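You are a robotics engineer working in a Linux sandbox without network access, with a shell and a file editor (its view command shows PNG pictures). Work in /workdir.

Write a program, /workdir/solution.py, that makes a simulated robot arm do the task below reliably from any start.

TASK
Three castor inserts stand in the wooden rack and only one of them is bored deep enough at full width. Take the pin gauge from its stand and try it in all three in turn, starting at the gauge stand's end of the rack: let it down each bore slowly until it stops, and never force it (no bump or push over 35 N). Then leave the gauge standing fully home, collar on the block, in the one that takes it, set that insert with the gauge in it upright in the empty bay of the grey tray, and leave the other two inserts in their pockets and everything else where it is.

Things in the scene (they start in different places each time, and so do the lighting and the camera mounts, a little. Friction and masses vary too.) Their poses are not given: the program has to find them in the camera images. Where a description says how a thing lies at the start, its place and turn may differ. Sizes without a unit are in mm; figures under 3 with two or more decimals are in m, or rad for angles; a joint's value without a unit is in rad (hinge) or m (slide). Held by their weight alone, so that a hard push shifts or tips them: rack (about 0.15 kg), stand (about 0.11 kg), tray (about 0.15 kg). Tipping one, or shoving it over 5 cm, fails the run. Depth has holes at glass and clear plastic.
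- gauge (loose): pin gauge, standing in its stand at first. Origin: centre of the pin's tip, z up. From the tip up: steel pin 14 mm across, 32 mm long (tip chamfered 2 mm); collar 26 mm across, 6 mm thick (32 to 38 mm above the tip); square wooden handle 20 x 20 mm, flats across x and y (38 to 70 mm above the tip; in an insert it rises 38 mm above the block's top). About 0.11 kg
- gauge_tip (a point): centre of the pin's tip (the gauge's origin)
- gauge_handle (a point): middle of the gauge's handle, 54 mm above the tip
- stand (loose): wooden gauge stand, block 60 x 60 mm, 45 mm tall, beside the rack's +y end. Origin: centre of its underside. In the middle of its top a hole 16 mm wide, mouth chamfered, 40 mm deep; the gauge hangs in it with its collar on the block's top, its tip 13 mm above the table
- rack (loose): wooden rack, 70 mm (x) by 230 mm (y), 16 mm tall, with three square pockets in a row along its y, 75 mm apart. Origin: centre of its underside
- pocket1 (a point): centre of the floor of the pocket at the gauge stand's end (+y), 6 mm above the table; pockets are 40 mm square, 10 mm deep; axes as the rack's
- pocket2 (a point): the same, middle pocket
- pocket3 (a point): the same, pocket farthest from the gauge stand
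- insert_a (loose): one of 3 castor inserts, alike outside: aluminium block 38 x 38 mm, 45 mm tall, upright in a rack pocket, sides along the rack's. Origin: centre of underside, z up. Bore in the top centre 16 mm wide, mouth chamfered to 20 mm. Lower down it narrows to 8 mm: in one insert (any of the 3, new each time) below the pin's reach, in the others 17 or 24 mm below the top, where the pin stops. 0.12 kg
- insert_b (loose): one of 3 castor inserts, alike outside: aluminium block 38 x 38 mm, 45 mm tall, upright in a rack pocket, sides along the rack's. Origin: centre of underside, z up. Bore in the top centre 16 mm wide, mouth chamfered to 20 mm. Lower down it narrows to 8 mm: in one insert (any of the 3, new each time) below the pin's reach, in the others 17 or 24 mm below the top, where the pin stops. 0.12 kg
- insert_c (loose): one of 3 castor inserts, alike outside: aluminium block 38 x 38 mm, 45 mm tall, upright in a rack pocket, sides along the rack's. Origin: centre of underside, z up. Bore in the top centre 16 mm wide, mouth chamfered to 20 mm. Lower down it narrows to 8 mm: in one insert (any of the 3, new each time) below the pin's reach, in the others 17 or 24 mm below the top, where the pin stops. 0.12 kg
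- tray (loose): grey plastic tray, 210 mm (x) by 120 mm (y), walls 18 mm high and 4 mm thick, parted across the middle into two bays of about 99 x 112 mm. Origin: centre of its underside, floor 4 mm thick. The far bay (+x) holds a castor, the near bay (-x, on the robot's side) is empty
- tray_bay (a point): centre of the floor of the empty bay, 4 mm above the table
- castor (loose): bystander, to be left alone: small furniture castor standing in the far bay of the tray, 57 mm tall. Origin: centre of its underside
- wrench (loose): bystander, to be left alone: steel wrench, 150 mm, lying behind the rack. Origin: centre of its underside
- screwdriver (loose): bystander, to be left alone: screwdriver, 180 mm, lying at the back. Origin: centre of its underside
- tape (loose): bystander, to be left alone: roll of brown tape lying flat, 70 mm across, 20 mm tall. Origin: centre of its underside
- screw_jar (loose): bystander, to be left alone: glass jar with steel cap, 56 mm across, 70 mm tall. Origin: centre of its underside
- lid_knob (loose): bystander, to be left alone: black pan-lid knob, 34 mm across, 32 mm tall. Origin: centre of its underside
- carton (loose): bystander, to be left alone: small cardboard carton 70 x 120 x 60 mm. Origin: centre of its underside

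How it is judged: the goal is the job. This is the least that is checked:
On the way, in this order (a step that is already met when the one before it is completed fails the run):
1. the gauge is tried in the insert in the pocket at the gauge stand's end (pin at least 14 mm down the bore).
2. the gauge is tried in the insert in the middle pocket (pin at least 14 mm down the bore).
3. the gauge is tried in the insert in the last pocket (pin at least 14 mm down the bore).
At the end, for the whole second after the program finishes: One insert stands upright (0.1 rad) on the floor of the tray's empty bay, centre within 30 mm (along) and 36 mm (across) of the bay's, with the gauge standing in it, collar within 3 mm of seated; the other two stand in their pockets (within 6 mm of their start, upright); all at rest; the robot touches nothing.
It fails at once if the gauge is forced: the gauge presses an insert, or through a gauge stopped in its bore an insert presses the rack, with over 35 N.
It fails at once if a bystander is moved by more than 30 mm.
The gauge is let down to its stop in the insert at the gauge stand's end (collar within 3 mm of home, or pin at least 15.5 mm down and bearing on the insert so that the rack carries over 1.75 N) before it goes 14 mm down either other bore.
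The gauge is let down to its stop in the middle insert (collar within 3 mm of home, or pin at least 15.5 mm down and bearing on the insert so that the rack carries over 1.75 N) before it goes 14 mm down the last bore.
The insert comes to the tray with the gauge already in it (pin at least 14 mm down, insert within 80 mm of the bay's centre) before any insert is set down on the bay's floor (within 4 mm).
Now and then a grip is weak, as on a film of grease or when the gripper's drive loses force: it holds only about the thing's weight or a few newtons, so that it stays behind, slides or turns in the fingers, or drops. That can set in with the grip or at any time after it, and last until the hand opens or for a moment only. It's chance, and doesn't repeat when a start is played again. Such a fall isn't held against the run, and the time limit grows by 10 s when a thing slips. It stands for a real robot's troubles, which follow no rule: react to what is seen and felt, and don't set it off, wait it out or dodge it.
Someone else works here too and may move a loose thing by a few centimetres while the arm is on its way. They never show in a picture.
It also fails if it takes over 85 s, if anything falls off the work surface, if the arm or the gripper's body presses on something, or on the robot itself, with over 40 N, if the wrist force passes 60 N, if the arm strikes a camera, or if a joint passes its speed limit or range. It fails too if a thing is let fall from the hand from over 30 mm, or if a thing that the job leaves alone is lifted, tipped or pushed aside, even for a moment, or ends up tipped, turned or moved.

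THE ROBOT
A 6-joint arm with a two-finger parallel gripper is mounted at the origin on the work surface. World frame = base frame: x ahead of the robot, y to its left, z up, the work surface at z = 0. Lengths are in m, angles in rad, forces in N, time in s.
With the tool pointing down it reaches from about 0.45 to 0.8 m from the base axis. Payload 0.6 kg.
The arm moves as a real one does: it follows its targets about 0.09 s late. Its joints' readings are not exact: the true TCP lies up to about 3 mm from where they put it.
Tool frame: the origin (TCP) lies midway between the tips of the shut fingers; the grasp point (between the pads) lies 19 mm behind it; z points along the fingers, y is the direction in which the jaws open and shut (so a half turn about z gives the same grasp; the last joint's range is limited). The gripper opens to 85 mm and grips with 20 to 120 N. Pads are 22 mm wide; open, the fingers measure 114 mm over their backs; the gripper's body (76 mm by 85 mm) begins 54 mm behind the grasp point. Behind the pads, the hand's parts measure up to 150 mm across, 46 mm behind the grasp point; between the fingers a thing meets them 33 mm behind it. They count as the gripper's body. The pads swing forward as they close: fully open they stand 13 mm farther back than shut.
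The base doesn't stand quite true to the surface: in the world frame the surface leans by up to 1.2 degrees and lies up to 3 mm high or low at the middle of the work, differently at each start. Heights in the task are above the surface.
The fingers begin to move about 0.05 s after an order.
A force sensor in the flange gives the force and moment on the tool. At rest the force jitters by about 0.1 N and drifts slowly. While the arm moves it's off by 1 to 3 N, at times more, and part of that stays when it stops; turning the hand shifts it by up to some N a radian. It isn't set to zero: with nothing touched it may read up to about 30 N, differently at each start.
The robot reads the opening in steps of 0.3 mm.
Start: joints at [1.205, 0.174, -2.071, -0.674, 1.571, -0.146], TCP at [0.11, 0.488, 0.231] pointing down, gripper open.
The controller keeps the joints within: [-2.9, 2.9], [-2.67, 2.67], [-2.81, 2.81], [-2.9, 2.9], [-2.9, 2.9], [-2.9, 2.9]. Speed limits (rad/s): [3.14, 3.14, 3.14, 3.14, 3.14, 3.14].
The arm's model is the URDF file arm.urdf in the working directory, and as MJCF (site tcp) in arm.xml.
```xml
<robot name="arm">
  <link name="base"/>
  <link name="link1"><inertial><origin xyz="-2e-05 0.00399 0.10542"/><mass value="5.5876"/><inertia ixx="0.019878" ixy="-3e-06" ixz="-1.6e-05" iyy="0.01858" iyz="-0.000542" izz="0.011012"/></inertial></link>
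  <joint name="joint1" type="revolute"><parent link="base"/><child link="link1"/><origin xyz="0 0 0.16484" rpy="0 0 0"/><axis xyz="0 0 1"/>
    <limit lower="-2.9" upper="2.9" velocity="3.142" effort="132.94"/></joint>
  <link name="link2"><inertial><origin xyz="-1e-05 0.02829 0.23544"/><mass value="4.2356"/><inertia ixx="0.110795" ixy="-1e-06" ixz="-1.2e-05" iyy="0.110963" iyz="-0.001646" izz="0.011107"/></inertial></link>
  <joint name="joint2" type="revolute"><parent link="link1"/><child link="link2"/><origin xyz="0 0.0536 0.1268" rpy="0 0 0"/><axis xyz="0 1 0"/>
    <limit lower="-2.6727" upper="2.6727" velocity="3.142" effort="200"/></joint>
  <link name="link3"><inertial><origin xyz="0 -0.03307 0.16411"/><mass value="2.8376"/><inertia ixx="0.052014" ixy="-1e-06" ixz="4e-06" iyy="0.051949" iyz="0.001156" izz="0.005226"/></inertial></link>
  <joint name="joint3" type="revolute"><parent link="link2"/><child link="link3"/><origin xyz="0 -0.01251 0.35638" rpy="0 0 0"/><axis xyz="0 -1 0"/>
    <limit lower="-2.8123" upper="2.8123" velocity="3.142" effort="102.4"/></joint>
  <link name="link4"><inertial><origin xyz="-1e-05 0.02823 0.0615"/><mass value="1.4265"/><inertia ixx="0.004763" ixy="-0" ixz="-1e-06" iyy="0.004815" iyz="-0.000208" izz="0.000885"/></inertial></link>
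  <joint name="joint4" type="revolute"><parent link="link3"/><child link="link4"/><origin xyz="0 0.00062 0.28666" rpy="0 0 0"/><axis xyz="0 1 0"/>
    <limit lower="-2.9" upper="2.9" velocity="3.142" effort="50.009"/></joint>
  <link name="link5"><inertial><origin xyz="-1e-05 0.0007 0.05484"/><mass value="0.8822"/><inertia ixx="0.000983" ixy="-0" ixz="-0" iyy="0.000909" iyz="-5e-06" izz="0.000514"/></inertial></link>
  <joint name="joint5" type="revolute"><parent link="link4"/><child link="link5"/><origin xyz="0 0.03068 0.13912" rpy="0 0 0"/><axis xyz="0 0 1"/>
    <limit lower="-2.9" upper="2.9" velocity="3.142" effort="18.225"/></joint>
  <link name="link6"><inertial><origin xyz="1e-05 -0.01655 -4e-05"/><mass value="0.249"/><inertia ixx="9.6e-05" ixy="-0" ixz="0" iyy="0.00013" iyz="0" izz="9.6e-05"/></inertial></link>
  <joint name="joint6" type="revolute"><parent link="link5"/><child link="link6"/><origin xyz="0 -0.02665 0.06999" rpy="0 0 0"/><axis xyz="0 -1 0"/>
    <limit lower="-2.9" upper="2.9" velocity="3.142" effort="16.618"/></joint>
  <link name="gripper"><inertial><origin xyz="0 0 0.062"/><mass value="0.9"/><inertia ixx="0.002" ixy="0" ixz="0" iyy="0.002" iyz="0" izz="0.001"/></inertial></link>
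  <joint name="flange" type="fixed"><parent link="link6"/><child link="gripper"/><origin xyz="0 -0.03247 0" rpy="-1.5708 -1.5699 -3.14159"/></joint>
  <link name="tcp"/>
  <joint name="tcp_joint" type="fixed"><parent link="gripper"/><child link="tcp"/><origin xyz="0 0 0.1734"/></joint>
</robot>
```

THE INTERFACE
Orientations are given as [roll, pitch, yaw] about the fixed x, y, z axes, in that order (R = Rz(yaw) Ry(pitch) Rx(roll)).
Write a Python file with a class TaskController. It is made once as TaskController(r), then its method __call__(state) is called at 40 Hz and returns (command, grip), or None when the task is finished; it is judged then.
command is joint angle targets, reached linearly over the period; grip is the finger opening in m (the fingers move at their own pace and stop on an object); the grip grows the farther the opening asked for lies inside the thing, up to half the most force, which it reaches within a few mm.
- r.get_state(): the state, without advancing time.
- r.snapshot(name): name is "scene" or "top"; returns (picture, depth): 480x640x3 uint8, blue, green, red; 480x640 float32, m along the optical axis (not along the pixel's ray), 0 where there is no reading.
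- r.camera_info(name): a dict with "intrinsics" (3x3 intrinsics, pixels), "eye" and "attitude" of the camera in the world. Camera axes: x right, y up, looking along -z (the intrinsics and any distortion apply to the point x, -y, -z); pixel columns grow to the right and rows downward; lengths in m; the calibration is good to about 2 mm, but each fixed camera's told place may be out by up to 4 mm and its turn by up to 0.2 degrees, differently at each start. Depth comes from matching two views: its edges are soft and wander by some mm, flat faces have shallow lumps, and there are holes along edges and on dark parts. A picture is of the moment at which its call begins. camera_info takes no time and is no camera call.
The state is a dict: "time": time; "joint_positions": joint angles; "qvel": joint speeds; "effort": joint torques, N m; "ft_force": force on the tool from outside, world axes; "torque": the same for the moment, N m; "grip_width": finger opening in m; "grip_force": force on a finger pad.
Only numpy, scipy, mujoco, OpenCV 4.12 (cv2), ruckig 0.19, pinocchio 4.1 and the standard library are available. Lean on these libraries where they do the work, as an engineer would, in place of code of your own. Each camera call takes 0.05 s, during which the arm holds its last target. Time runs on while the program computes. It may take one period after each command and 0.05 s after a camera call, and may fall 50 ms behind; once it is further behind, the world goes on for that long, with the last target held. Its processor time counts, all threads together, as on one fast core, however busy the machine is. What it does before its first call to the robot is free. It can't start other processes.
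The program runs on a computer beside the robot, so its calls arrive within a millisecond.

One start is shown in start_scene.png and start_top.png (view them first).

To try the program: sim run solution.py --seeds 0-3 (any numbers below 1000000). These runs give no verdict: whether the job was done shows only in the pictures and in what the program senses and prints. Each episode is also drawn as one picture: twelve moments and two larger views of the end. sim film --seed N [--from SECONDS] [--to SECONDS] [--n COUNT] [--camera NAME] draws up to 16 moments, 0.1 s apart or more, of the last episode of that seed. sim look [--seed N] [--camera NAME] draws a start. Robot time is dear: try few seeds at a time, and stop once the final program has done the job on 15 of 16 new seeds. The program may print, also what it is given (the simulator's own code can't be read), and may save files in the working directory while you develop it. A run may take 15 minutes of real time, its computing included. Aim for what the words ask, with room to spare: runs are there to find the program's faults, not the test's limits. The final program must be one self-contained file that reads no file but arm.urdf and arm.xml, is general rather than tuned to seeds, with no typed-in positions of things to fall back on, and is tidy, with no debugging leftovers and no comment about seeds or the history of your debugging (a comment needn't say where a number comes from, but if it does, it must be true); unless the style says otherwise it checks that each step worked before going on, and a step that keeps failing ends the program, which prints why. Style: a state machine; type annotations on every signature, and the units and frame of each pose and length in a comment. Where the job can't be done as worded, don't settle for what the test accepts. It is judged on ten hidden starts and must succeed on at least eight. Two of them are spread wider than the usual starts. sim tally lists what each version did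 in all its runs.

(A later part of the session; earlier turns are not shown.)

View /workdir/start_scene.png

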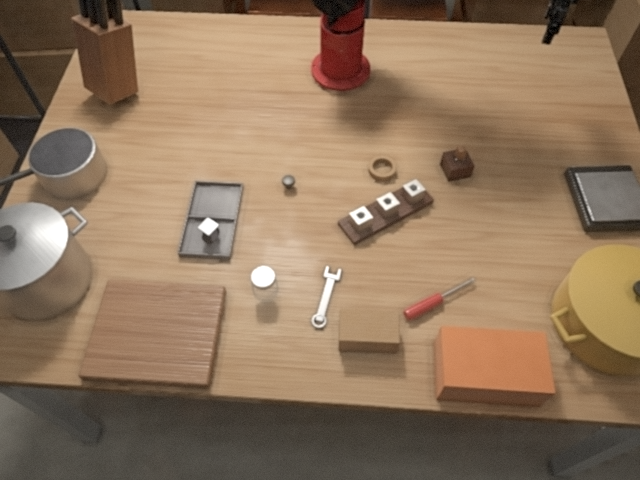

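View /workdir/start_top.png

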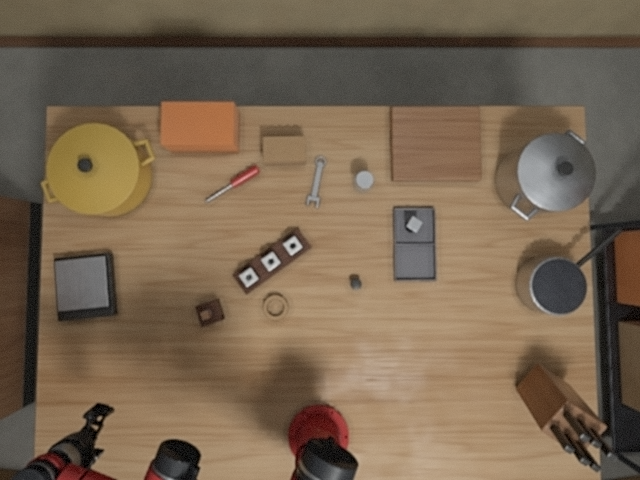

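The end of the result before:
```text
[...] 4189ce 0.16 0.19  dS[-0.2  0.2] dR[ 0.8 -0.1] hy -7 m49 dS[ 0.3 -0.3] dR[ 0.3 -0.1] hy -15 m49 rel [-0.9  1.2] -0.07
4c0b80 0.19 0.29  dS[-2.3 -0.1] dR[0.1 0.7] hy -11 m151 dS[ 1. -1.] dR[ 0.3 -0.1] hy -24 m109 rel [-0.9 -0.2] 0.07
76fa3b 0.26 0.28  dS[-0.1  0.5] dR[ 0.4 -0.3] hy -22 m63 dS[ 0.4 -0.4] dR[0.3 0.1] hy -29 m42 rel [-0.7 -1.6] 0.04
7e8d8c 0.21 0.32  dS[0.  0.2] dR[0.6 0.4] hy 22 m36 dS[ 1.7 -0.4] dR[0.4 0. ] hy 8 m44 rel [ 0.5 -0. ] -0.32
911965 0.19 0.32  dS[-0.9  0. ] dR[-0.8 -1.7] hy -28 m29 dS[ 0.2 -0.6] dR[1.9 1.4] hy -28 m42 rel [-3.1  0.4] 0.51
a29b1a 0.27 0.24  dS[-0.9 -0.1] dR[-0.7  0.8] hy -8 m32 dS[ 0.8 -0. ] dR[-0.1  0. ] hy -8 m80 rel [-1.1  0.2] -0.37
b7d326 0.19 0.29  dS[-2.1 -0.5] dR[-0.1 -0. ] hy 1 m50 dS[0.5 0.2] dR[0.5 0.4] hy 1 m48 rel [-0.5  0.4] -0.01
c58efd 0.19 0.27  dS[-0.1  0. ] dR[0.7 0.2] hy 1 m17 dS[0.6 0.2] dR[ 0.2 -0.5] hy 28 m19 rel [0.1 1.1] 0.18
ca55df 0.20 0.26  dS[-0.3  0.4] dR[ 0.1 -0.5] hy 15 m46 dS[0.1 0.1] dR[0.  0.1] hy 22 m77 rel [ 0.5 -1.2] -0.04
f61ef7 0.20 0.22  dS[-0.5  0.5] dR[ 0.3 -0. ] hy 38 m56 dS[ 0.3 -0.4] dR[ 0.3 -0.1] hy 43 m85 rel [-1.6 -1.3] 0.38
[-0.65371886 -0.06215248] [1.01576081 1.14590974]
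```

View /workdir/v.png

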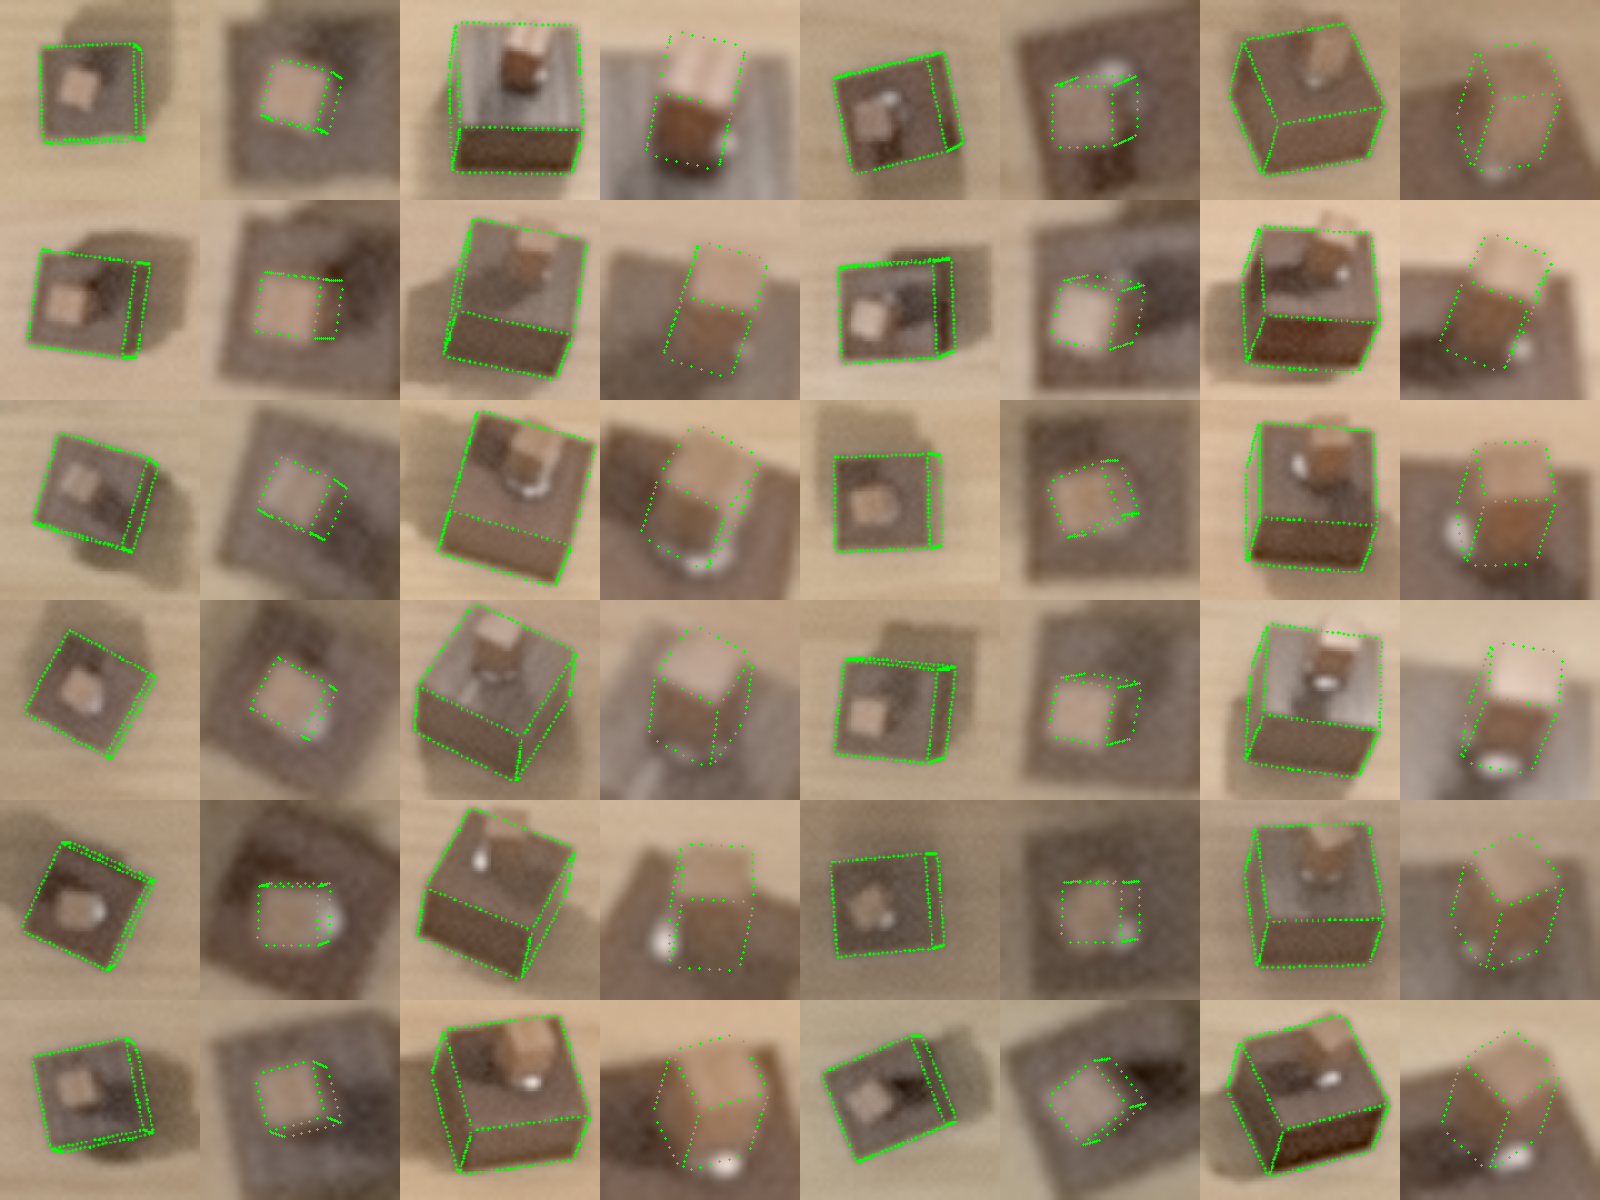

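```bash
cd /workdir; cat > p_arm.py <<'E'


# --------------------------------------------------------------------------- arm

PERIOD = 0.025  # s
Command = tuple[Array, float]  # joint targets (rad) and finger opening (m)
Steps = Generator[Command, None, Any]


def hand_axes(yaw: float, pitch: float) -> Array:
    """Tool axes in the table frame: pointing down at pitch 0, jaws along y at yaw 0 (rad)."""
    return Rotation.from_euler("ZY", [yaw, pitch]).as_matrix() * [1.0, -1.0, -1.0]


class Arm:
    """Kinematics between joint angles and the TCP in the table frame."""

    def __init__(self) -> None:
        self.model = mujoco.MjModel.from_xml_path("arm.xml")
        self.data = mujoco.MjData(self.model)
        self.origin = np.zeros(3)  # of the table frame, in the base frame, m
        self.axes = np.eye(3)  # of the table frame, in the base frame

    def forward(self, joints: Array) -> tuple[Array, Array]:
        """TCP position (m) and tool axes, table frame."""
        self.data.qpos[:] = joints
        mujoco.mj_kinematics(self.model, self.data)
        return (self.data.site_xpos[0] - self.origin) @ self.axes, self.axes.T @ self.data.site_xmat[0].reshape(3, 3)

    def inverse(self, position: Array, axes: Array, joints: Array) -> Array:
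        """Joint angles (rad) near the given ones for a TCP position (m) and tool axes, table frame."""
        joints = joints.copy()
        jacobian = np.zeros((6, 6))
        for _ in range(30):
            now, now_axes = self.forward(joints)
            error = np.concatenate([self.axes @ (position - now),
                                    self.axes @ Rotation.from_matrix(axes @ now_axes.T).as_rotvec()])
            if np.abs(error).max() < 1e-5:
                return joints
            mujoco.mj_comPos(self.model, self.data)
            mujoco.mj_jacSite(self.model, self.data, jacobian[:3], jacobian[3:], 0)
            joints += np.clip(np.linalg.solve(jacobian.T @ jacobian + 1e-6 * np.eye(6), jacobian.T @ error), -0.3, 0.3)
        raise Failure(f"the arm cannot reach {position.round(3)}")
E
cat > e_body.py <<'E'

import pickle
H=Shape([handle_box(STAND_Z)],.003)
class TaskController:
    def __init__(s,r):
        s.arm=Arm();s.r=r;s.g=s.run();s.log=[];s.tag='';s.pics={};s.grip=.085
    def __call__(s,st):
        s.st=st
        try: c=next(s.g)
        except StopIteration:
            pickle.dump((s.log,s.pics),open('data/exp.pkl','wb'));return None
        p,R=s.arm.forward(st['joint_positions'])
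        s.log.append(dict(st,tag=s.tag,p=p,cmd=s.pose.copy(),g=s.grip,qc=s.q.copy()))
        return c
    def look(s,n,k=2):
        i=s.r.camera_info(n);sh=[s.r.snapshot(n) for _ in range(k)]
        ax=Rotation.from_euler('xyz',i['attitude']).as_matrix()@np.diag([1,-1,-1])
        v=View(np.mean([x[0] for x in sh],0,dtype=np.float32),sh[0][1],i['intrinsics'],(i['eye']-s.arm.origin)@s.arm.axes,s.arm.axes.T@ax)
        s.pics[s.tag+n]=(v.picture,v.depth,v.intrinsics,v.eye,v.axes,getattr(s,'pose',None))
        return v
    def tick(s):
        s.q=s.arm.inverse(s.pose[:3],hand_axes(s.pose[3],0),s.q);return s.q,s.grip
    def wait(s,t):
        for _ in range(round(t/PERIOD)): yield s.tick()
    def move(s,goal,v=.4):
        o=ruckig.Ruckig(4,PERIOD);i=ruckig.InputParameter(4);u=ruckig.OutputParameter(4)
        i.current_position=list(s.pose);i.target_position=list(goal);i.max_velocity=[v]*3+[1.8];i.max_acceleration=[1.]*3+[6];i.max_jerk=[8.]*3+[40];i.synchronization=ruckig.Synchronization.Phase
        while True:
            r=o.update(i,u);u.pass_to_input(i);s.pose=np.array(u.new_position);yield s.tick()
            if r!=ruckig.Result.Working:break
    def down(s,v,zmin,F):
        f0=s.st['ft_force'].copy()
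        while s.pose[2]>zmin and s.st['ft_force'][2]-f0[2]<F:
            s.pose=s.pose-[0,0,v*PERIOD,0];yield s.tick()
    def feel(s):
        f0=np.mean([l['ft_force'] for l in s.log[-4:]],0);ax=turn(s.pose[3])[:,1]
        while s.grip>.018:
            s.grip-=.015*PERIOD;yield s.tick()
            f=(np.mean([l['ft_force'] for l in s.log[-2:]],0)-f0)@ax
            if abs(f)>.5:break
        w=s.st['grip_width'];print('feel',w,f,s.grip)
        yield from s.wait(.3)
        s.grip=.045
        yield from s.wait(.3)
        return np.sign(f)*(w-.0195)/2*ax
    def run(s):
        vs=[s.look('top'),s.look('scene')]
        pl=np.mean([fit_surface(v.cloud()) for v in vs],0); z0=pl[2]+.58*pl[0]; pl[2]-=z0*.7
        n=np.array([-pl[0],-pl[1],1]);s.arm.axes=Rotation.align_vectors([n/np.linalg.norm(n)],[[0,0,1]])[0].as_matrix();s.arm.origin=np.array([0,0,pl[2]])
        vs=[s.look('top'),s.look('scene')]
        r=find_roughly(vs[0]);S=[];Rk=[]
        for v in vs:
            a,_=v.fit(STAND,r['stand'],.021,.2);b,_=v.fit(RACK,r['rack'],.021,.1)
            Rk.append(refine(v,RACK,b))
            dr=lambda p:STAND.faces(p[:3],v.eye)+H.faces(p[[0,1,3]],v.eye)
            C=Comparison(v,None,to_table(a,np.vstack([STAND.visible_edges(a,v.eye)[0],H.visible_edges(a,v.eye)[0]])))
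            ys=np.radians(np.arange(-45,45,7.5));y=ys[np.argmin([np.sum(C.residuals(dr(np.append(a,y)))**2) for y in ys])]
            S.append(C.settle(dr,np.append(a,y),np.array([.002,.002,.05,.2]))[0])
        print(S,Rk);S=np.mean(S,0);Rk=np.mean(Rk,0)
        s.q=s.st['joint_positions'].copy();p,R=s.arm.forward(s.q);s.pose=np.append(p,np.arctan2(R[1,0],R[0,0]));print(s.pose,R)
        y=s.pose[3]+wrap(S[3]-s.pose[3],np.pi);y=S[3]+np.pi*np.round(s.pose[3]/np.pi);s.grip=0.0
        s.tag='go';yield from s.move([*S[:2],.10,y+np.pi/2]);yield from s.wait(.5);s.look('scene');s.look('top');print(s.q)
        s.tag='touch';yield from s.down(.01,.07,2.5);yield from s.wait(.5);z=s.pose[2];print('z',z)
        s.tag='open';yield from s.move(s.pose+[0,0,.004,0]);s.grip=.045;yield from s.wait(.5)
        yield from s.move([*S[:2],z-.026,y+np.pi/2],.1);yield from s.wait(.6)
        s.tag='feel1';d=yield from s.feel();print(d)
        s.tag='rot';yield from s.move([*(s.pose[:3]+d)[:3],y]);yield from s.wait(.6)
        s.tag='feel2';d=yield from s.feel();print(d)
        s.tag='grip';yield from s.move([*(s.pose[:3]+d)[:3],y]);yield from s.wait(.3)
        while s.grip>.012:
            s.grip-=.03*PERIOD;yield s.tick()
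        yield from s.wait(.4);s.look('scene');off=s.pose[:2]-S[:2];zg=s.pose[2]
        s.tag='lift';yield from s.move(s.pose+[0,0,.06,0],.08);yield from s.wait(.3);s.look('scene')
        for k in (1,0):
            b=offset(Rk,0,k*.075)[:2]+off+[.0025*(1-k),0]
            s.tag=f'hov{k}';yield from s.move([*b,zg+.06,y+(0 if k else -S[3])]);yield from s.wait(.3);s.look('scene');s.look('top')
            s.tag=f'low{k}';yield from s.move([*b,zg+.044,s.pose[3]]);yield from s.wait(.4);s.look('scene')
            s.tag=f'ins{k}';yield from s.down(.01,zg,4);yield from s.wait(.5);print('depth',zg+.038-s.pose[2]);s.look('scene')
            s.tag=f'out{k}';yield from s.move([*b,zg+.06,s.pose[3]],.08)
E
cat p_head.py p_vis.py p_arm.py e_body.py > exp.py; time sim run exp.py --seeds 0
cat > plot.py <<'E'
import pickle,numpy as np,cv2,sys
def plot(log,t0=0,t1=1e9,out='v.png'):
    log=[l for l in log if t0<=l['time']<=t1];t=np.array([l['time'] for l in log]);A=lambda k:np.array([l[k] for l in log])
    pan=[('F',A('ft_force')-A('ft_force')[0]),('T',A('torque')-A('torque')[0]),('err mm',np.clip((A('p')-A('cmd')[:,:3])*1e3,-4,4)),('z',np.c_[A('p')[:,2],A('cmd')[:,2]]*1e3),('grip',np.c_[A('grip_width')*1e3,A('g')*1e3,A('grip_force')])]
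    W,Hh=1700,230;im=np.full((Hh*len(pan),W,3),255,np.uint8);x=50+(t-t[0])/(t[-1]-t[0])*(W-60)
    for i,(n,Y) in enumerate(pan):
        lo,hi=Y.min(),Y.max()+1e-9;f=lambda y:i*Hh+Hh-10-(y-lo)/(hi-lo)*(Hh-25)
        st=10**np.floor(np.log10((hi-lo)/2.5))
        if (hi-lo)/st>12: st*=2
        for g in np.arange(np.ceil(lo/st)*st,hi,st): cv2.line(im,(50,int(f(g))),(W,int(f(g))),(225,)*3);cv2.putText(im,f'{g:.3g}',(0,int(f(g))+4),0,.4,0)
        for j in range(Y.shape[1]): cv2.polylines(im,[np.c_[x,f(Y[:,j])].astype(np.int32)],False,[(0,0,255),(0,160,0),(255,0,0)][j],1,cv2.LINE_AA)
        cv2.putText(im,n,(60,i*Hh+30),0,.6,0)
    c=0
    for k in range(1,len(log)):
        if log[k]['tag']!=log[k-1]['tag']: c+=1;cv2.line(im,(int(x[k]),0),(int(x[k]),len(im)),(180,)*3);cv2.putText(im,f"{log[k]['tag']} {t[k]:.1f}",(int(x[k]),12+c%3*12),0,.4,0)
    cv2.imwrite(out,im)
if __name__=='__main__': plot(pickle.load(open(sys.argv[1],'rb'))[0],*map(float,sys.argv[2:]))
E
python plot.py data/exp.pkl; ls pics
```

View /workdir/v.png

```text
seed 0: stopped at 28.23 s: the program stopped with an error, or used up its computing time (28.23 s, 0.23 s of it while the program computed)
  peaks (forces smoothed over 0.04 s; joint_speed as a share of its limit): {'wrist_N': 6.4, 'joint_speed': 0.57}
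  printed:
    Traceback (most recent call last):
      File "/workdir/exp.py", line 420, in __call__
        try: c=next(s.g)
               ~~~~^^^^^
    StopIteration
    
    During handling of the above exception, another exception occurred:
    
    Traceback (most recent call last):
      File "/workdir/exp.py", line 422, in __call__
        pickle.dump((s.log,s.pics),open('data/exp.pkl','wb'));return None
        ~~~~~~~~~~~^^^^^^^^^^^^^^^^^^^^^^^^^^^^^^^^^^^^^^^^^^
    OSError: [Errno 27] File too large
    [array([ 0.52398875,  0.26737796, -0.14150749, -0.12417088]), array([ 0.51101282,  0.26792169, -0.15969299, -0.26656896])] [array([ 0.59571837, -0.03189007, -0.14738416]), array([ 0.583678  , -0.0326308 , -0.14874415])]
    [0.10892209 0.4894102  0.22336016 1.35000056] [[ 0.2189762   0.97572938 -0.00126772]
     [ 0.97559009 -0.21896659 -0.01666155]
     [-0.01653475  0.0024117  -0.99986038]]
    [ 0.34618038  0.64074913 -1.93242104 -1.00583055  1.58214563 -1.03012275]
    z 0.08225
    feel 0.019437 -0.3268050087974488 0.017999999999999974
    [-3.09007416e-05  6.11507701e-06  0.00000000e+00]
    feel 0.019437 -0.2988659816343708 0.017999999999999974
    [6.11507701e-06 3.09007416e-05 0.00000000e+00]
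    depth 0.025500000000000037
    depth 0.002250000000000016
seed 0 drawn, picture: /workdir/pics/film_13_0.png
1 run
film_13_0.png

real	1m24.143s
user	0m0.057s
sys	0m0.011s
Traceback (most recent call last):
  File "/workdir/plot.py", line 17, in <module>
    if __name__=='__main__': plot(pickle.load(open(sys.argv[1],'rb'))[0],*map(float,sys.argv[2:]))
                                  ~~~~~~~~~~~^^^^^^^^^^^^^^^^^^^^^^^^
_pickle.UnpicklingError: pickle data was truncated
```

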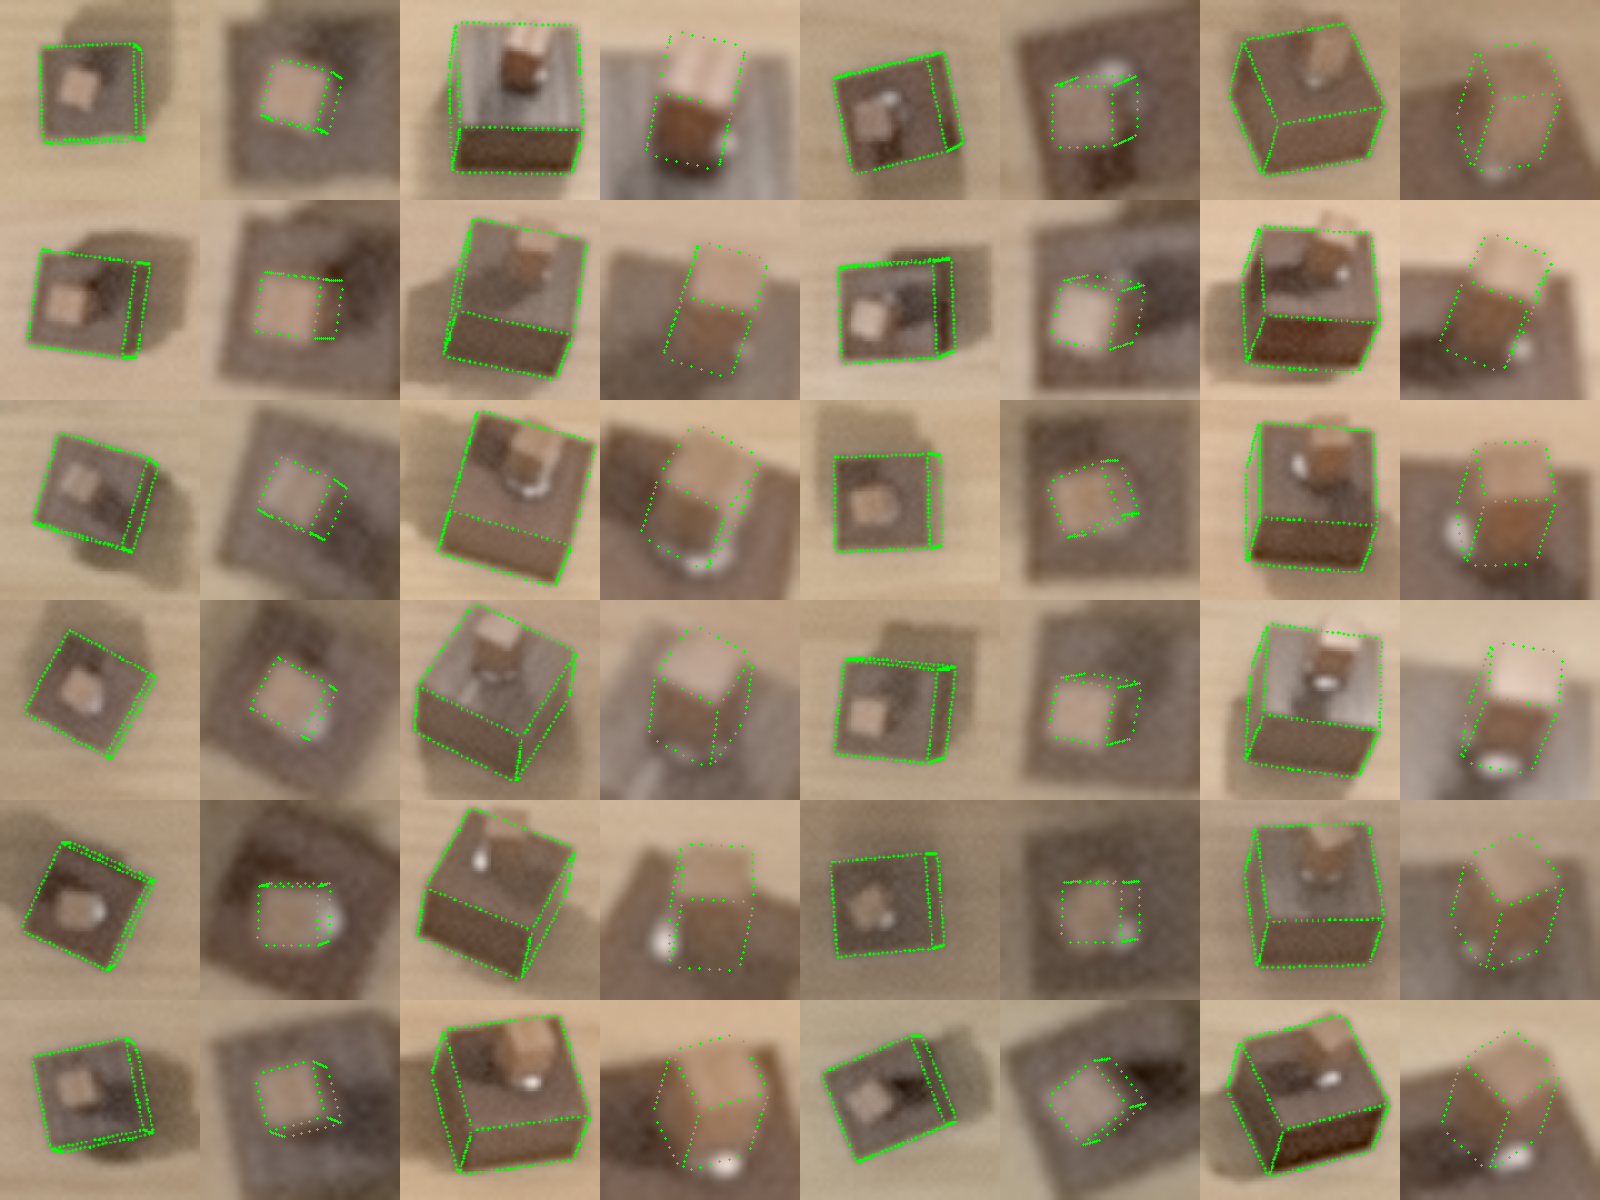

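```bash
cd /workdir; ls -la data/exp.pkl; python - <<'E'
import pickle
u=pickle._Unpickler(open('data/exp.pkl','rb'))
try:u.load()
except Exception as e: print(e)
items=[x for s in u.metastack+[u.stack] for x in s]
log=items[0];pics={}
for a,b in zip(items,items[1:]):
    if isinstance(a,str) and isinstance(b,tuple) and len(b)==6:pics[a]=b
print(len(log),list(pics));pickle.dump((log,pics),open('data/exp0.pkl','wb'))
E
python plot.py data/exp0.pkl
```

View /workdir/v.png

View /workdir/pics/film_13_0.png

```text
-rw-r--r-- 1 agent agent 67108864 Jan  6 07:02 data/exp.pkl

1056 ['top', 'scene', 'goscene', 'gotop', 'gripscene', 'liftscene', 'hov1scene', 'hov1top', 'low1scene', 'ins1scene', 'hov0scene', 'hov0top', 'low0scene']
```

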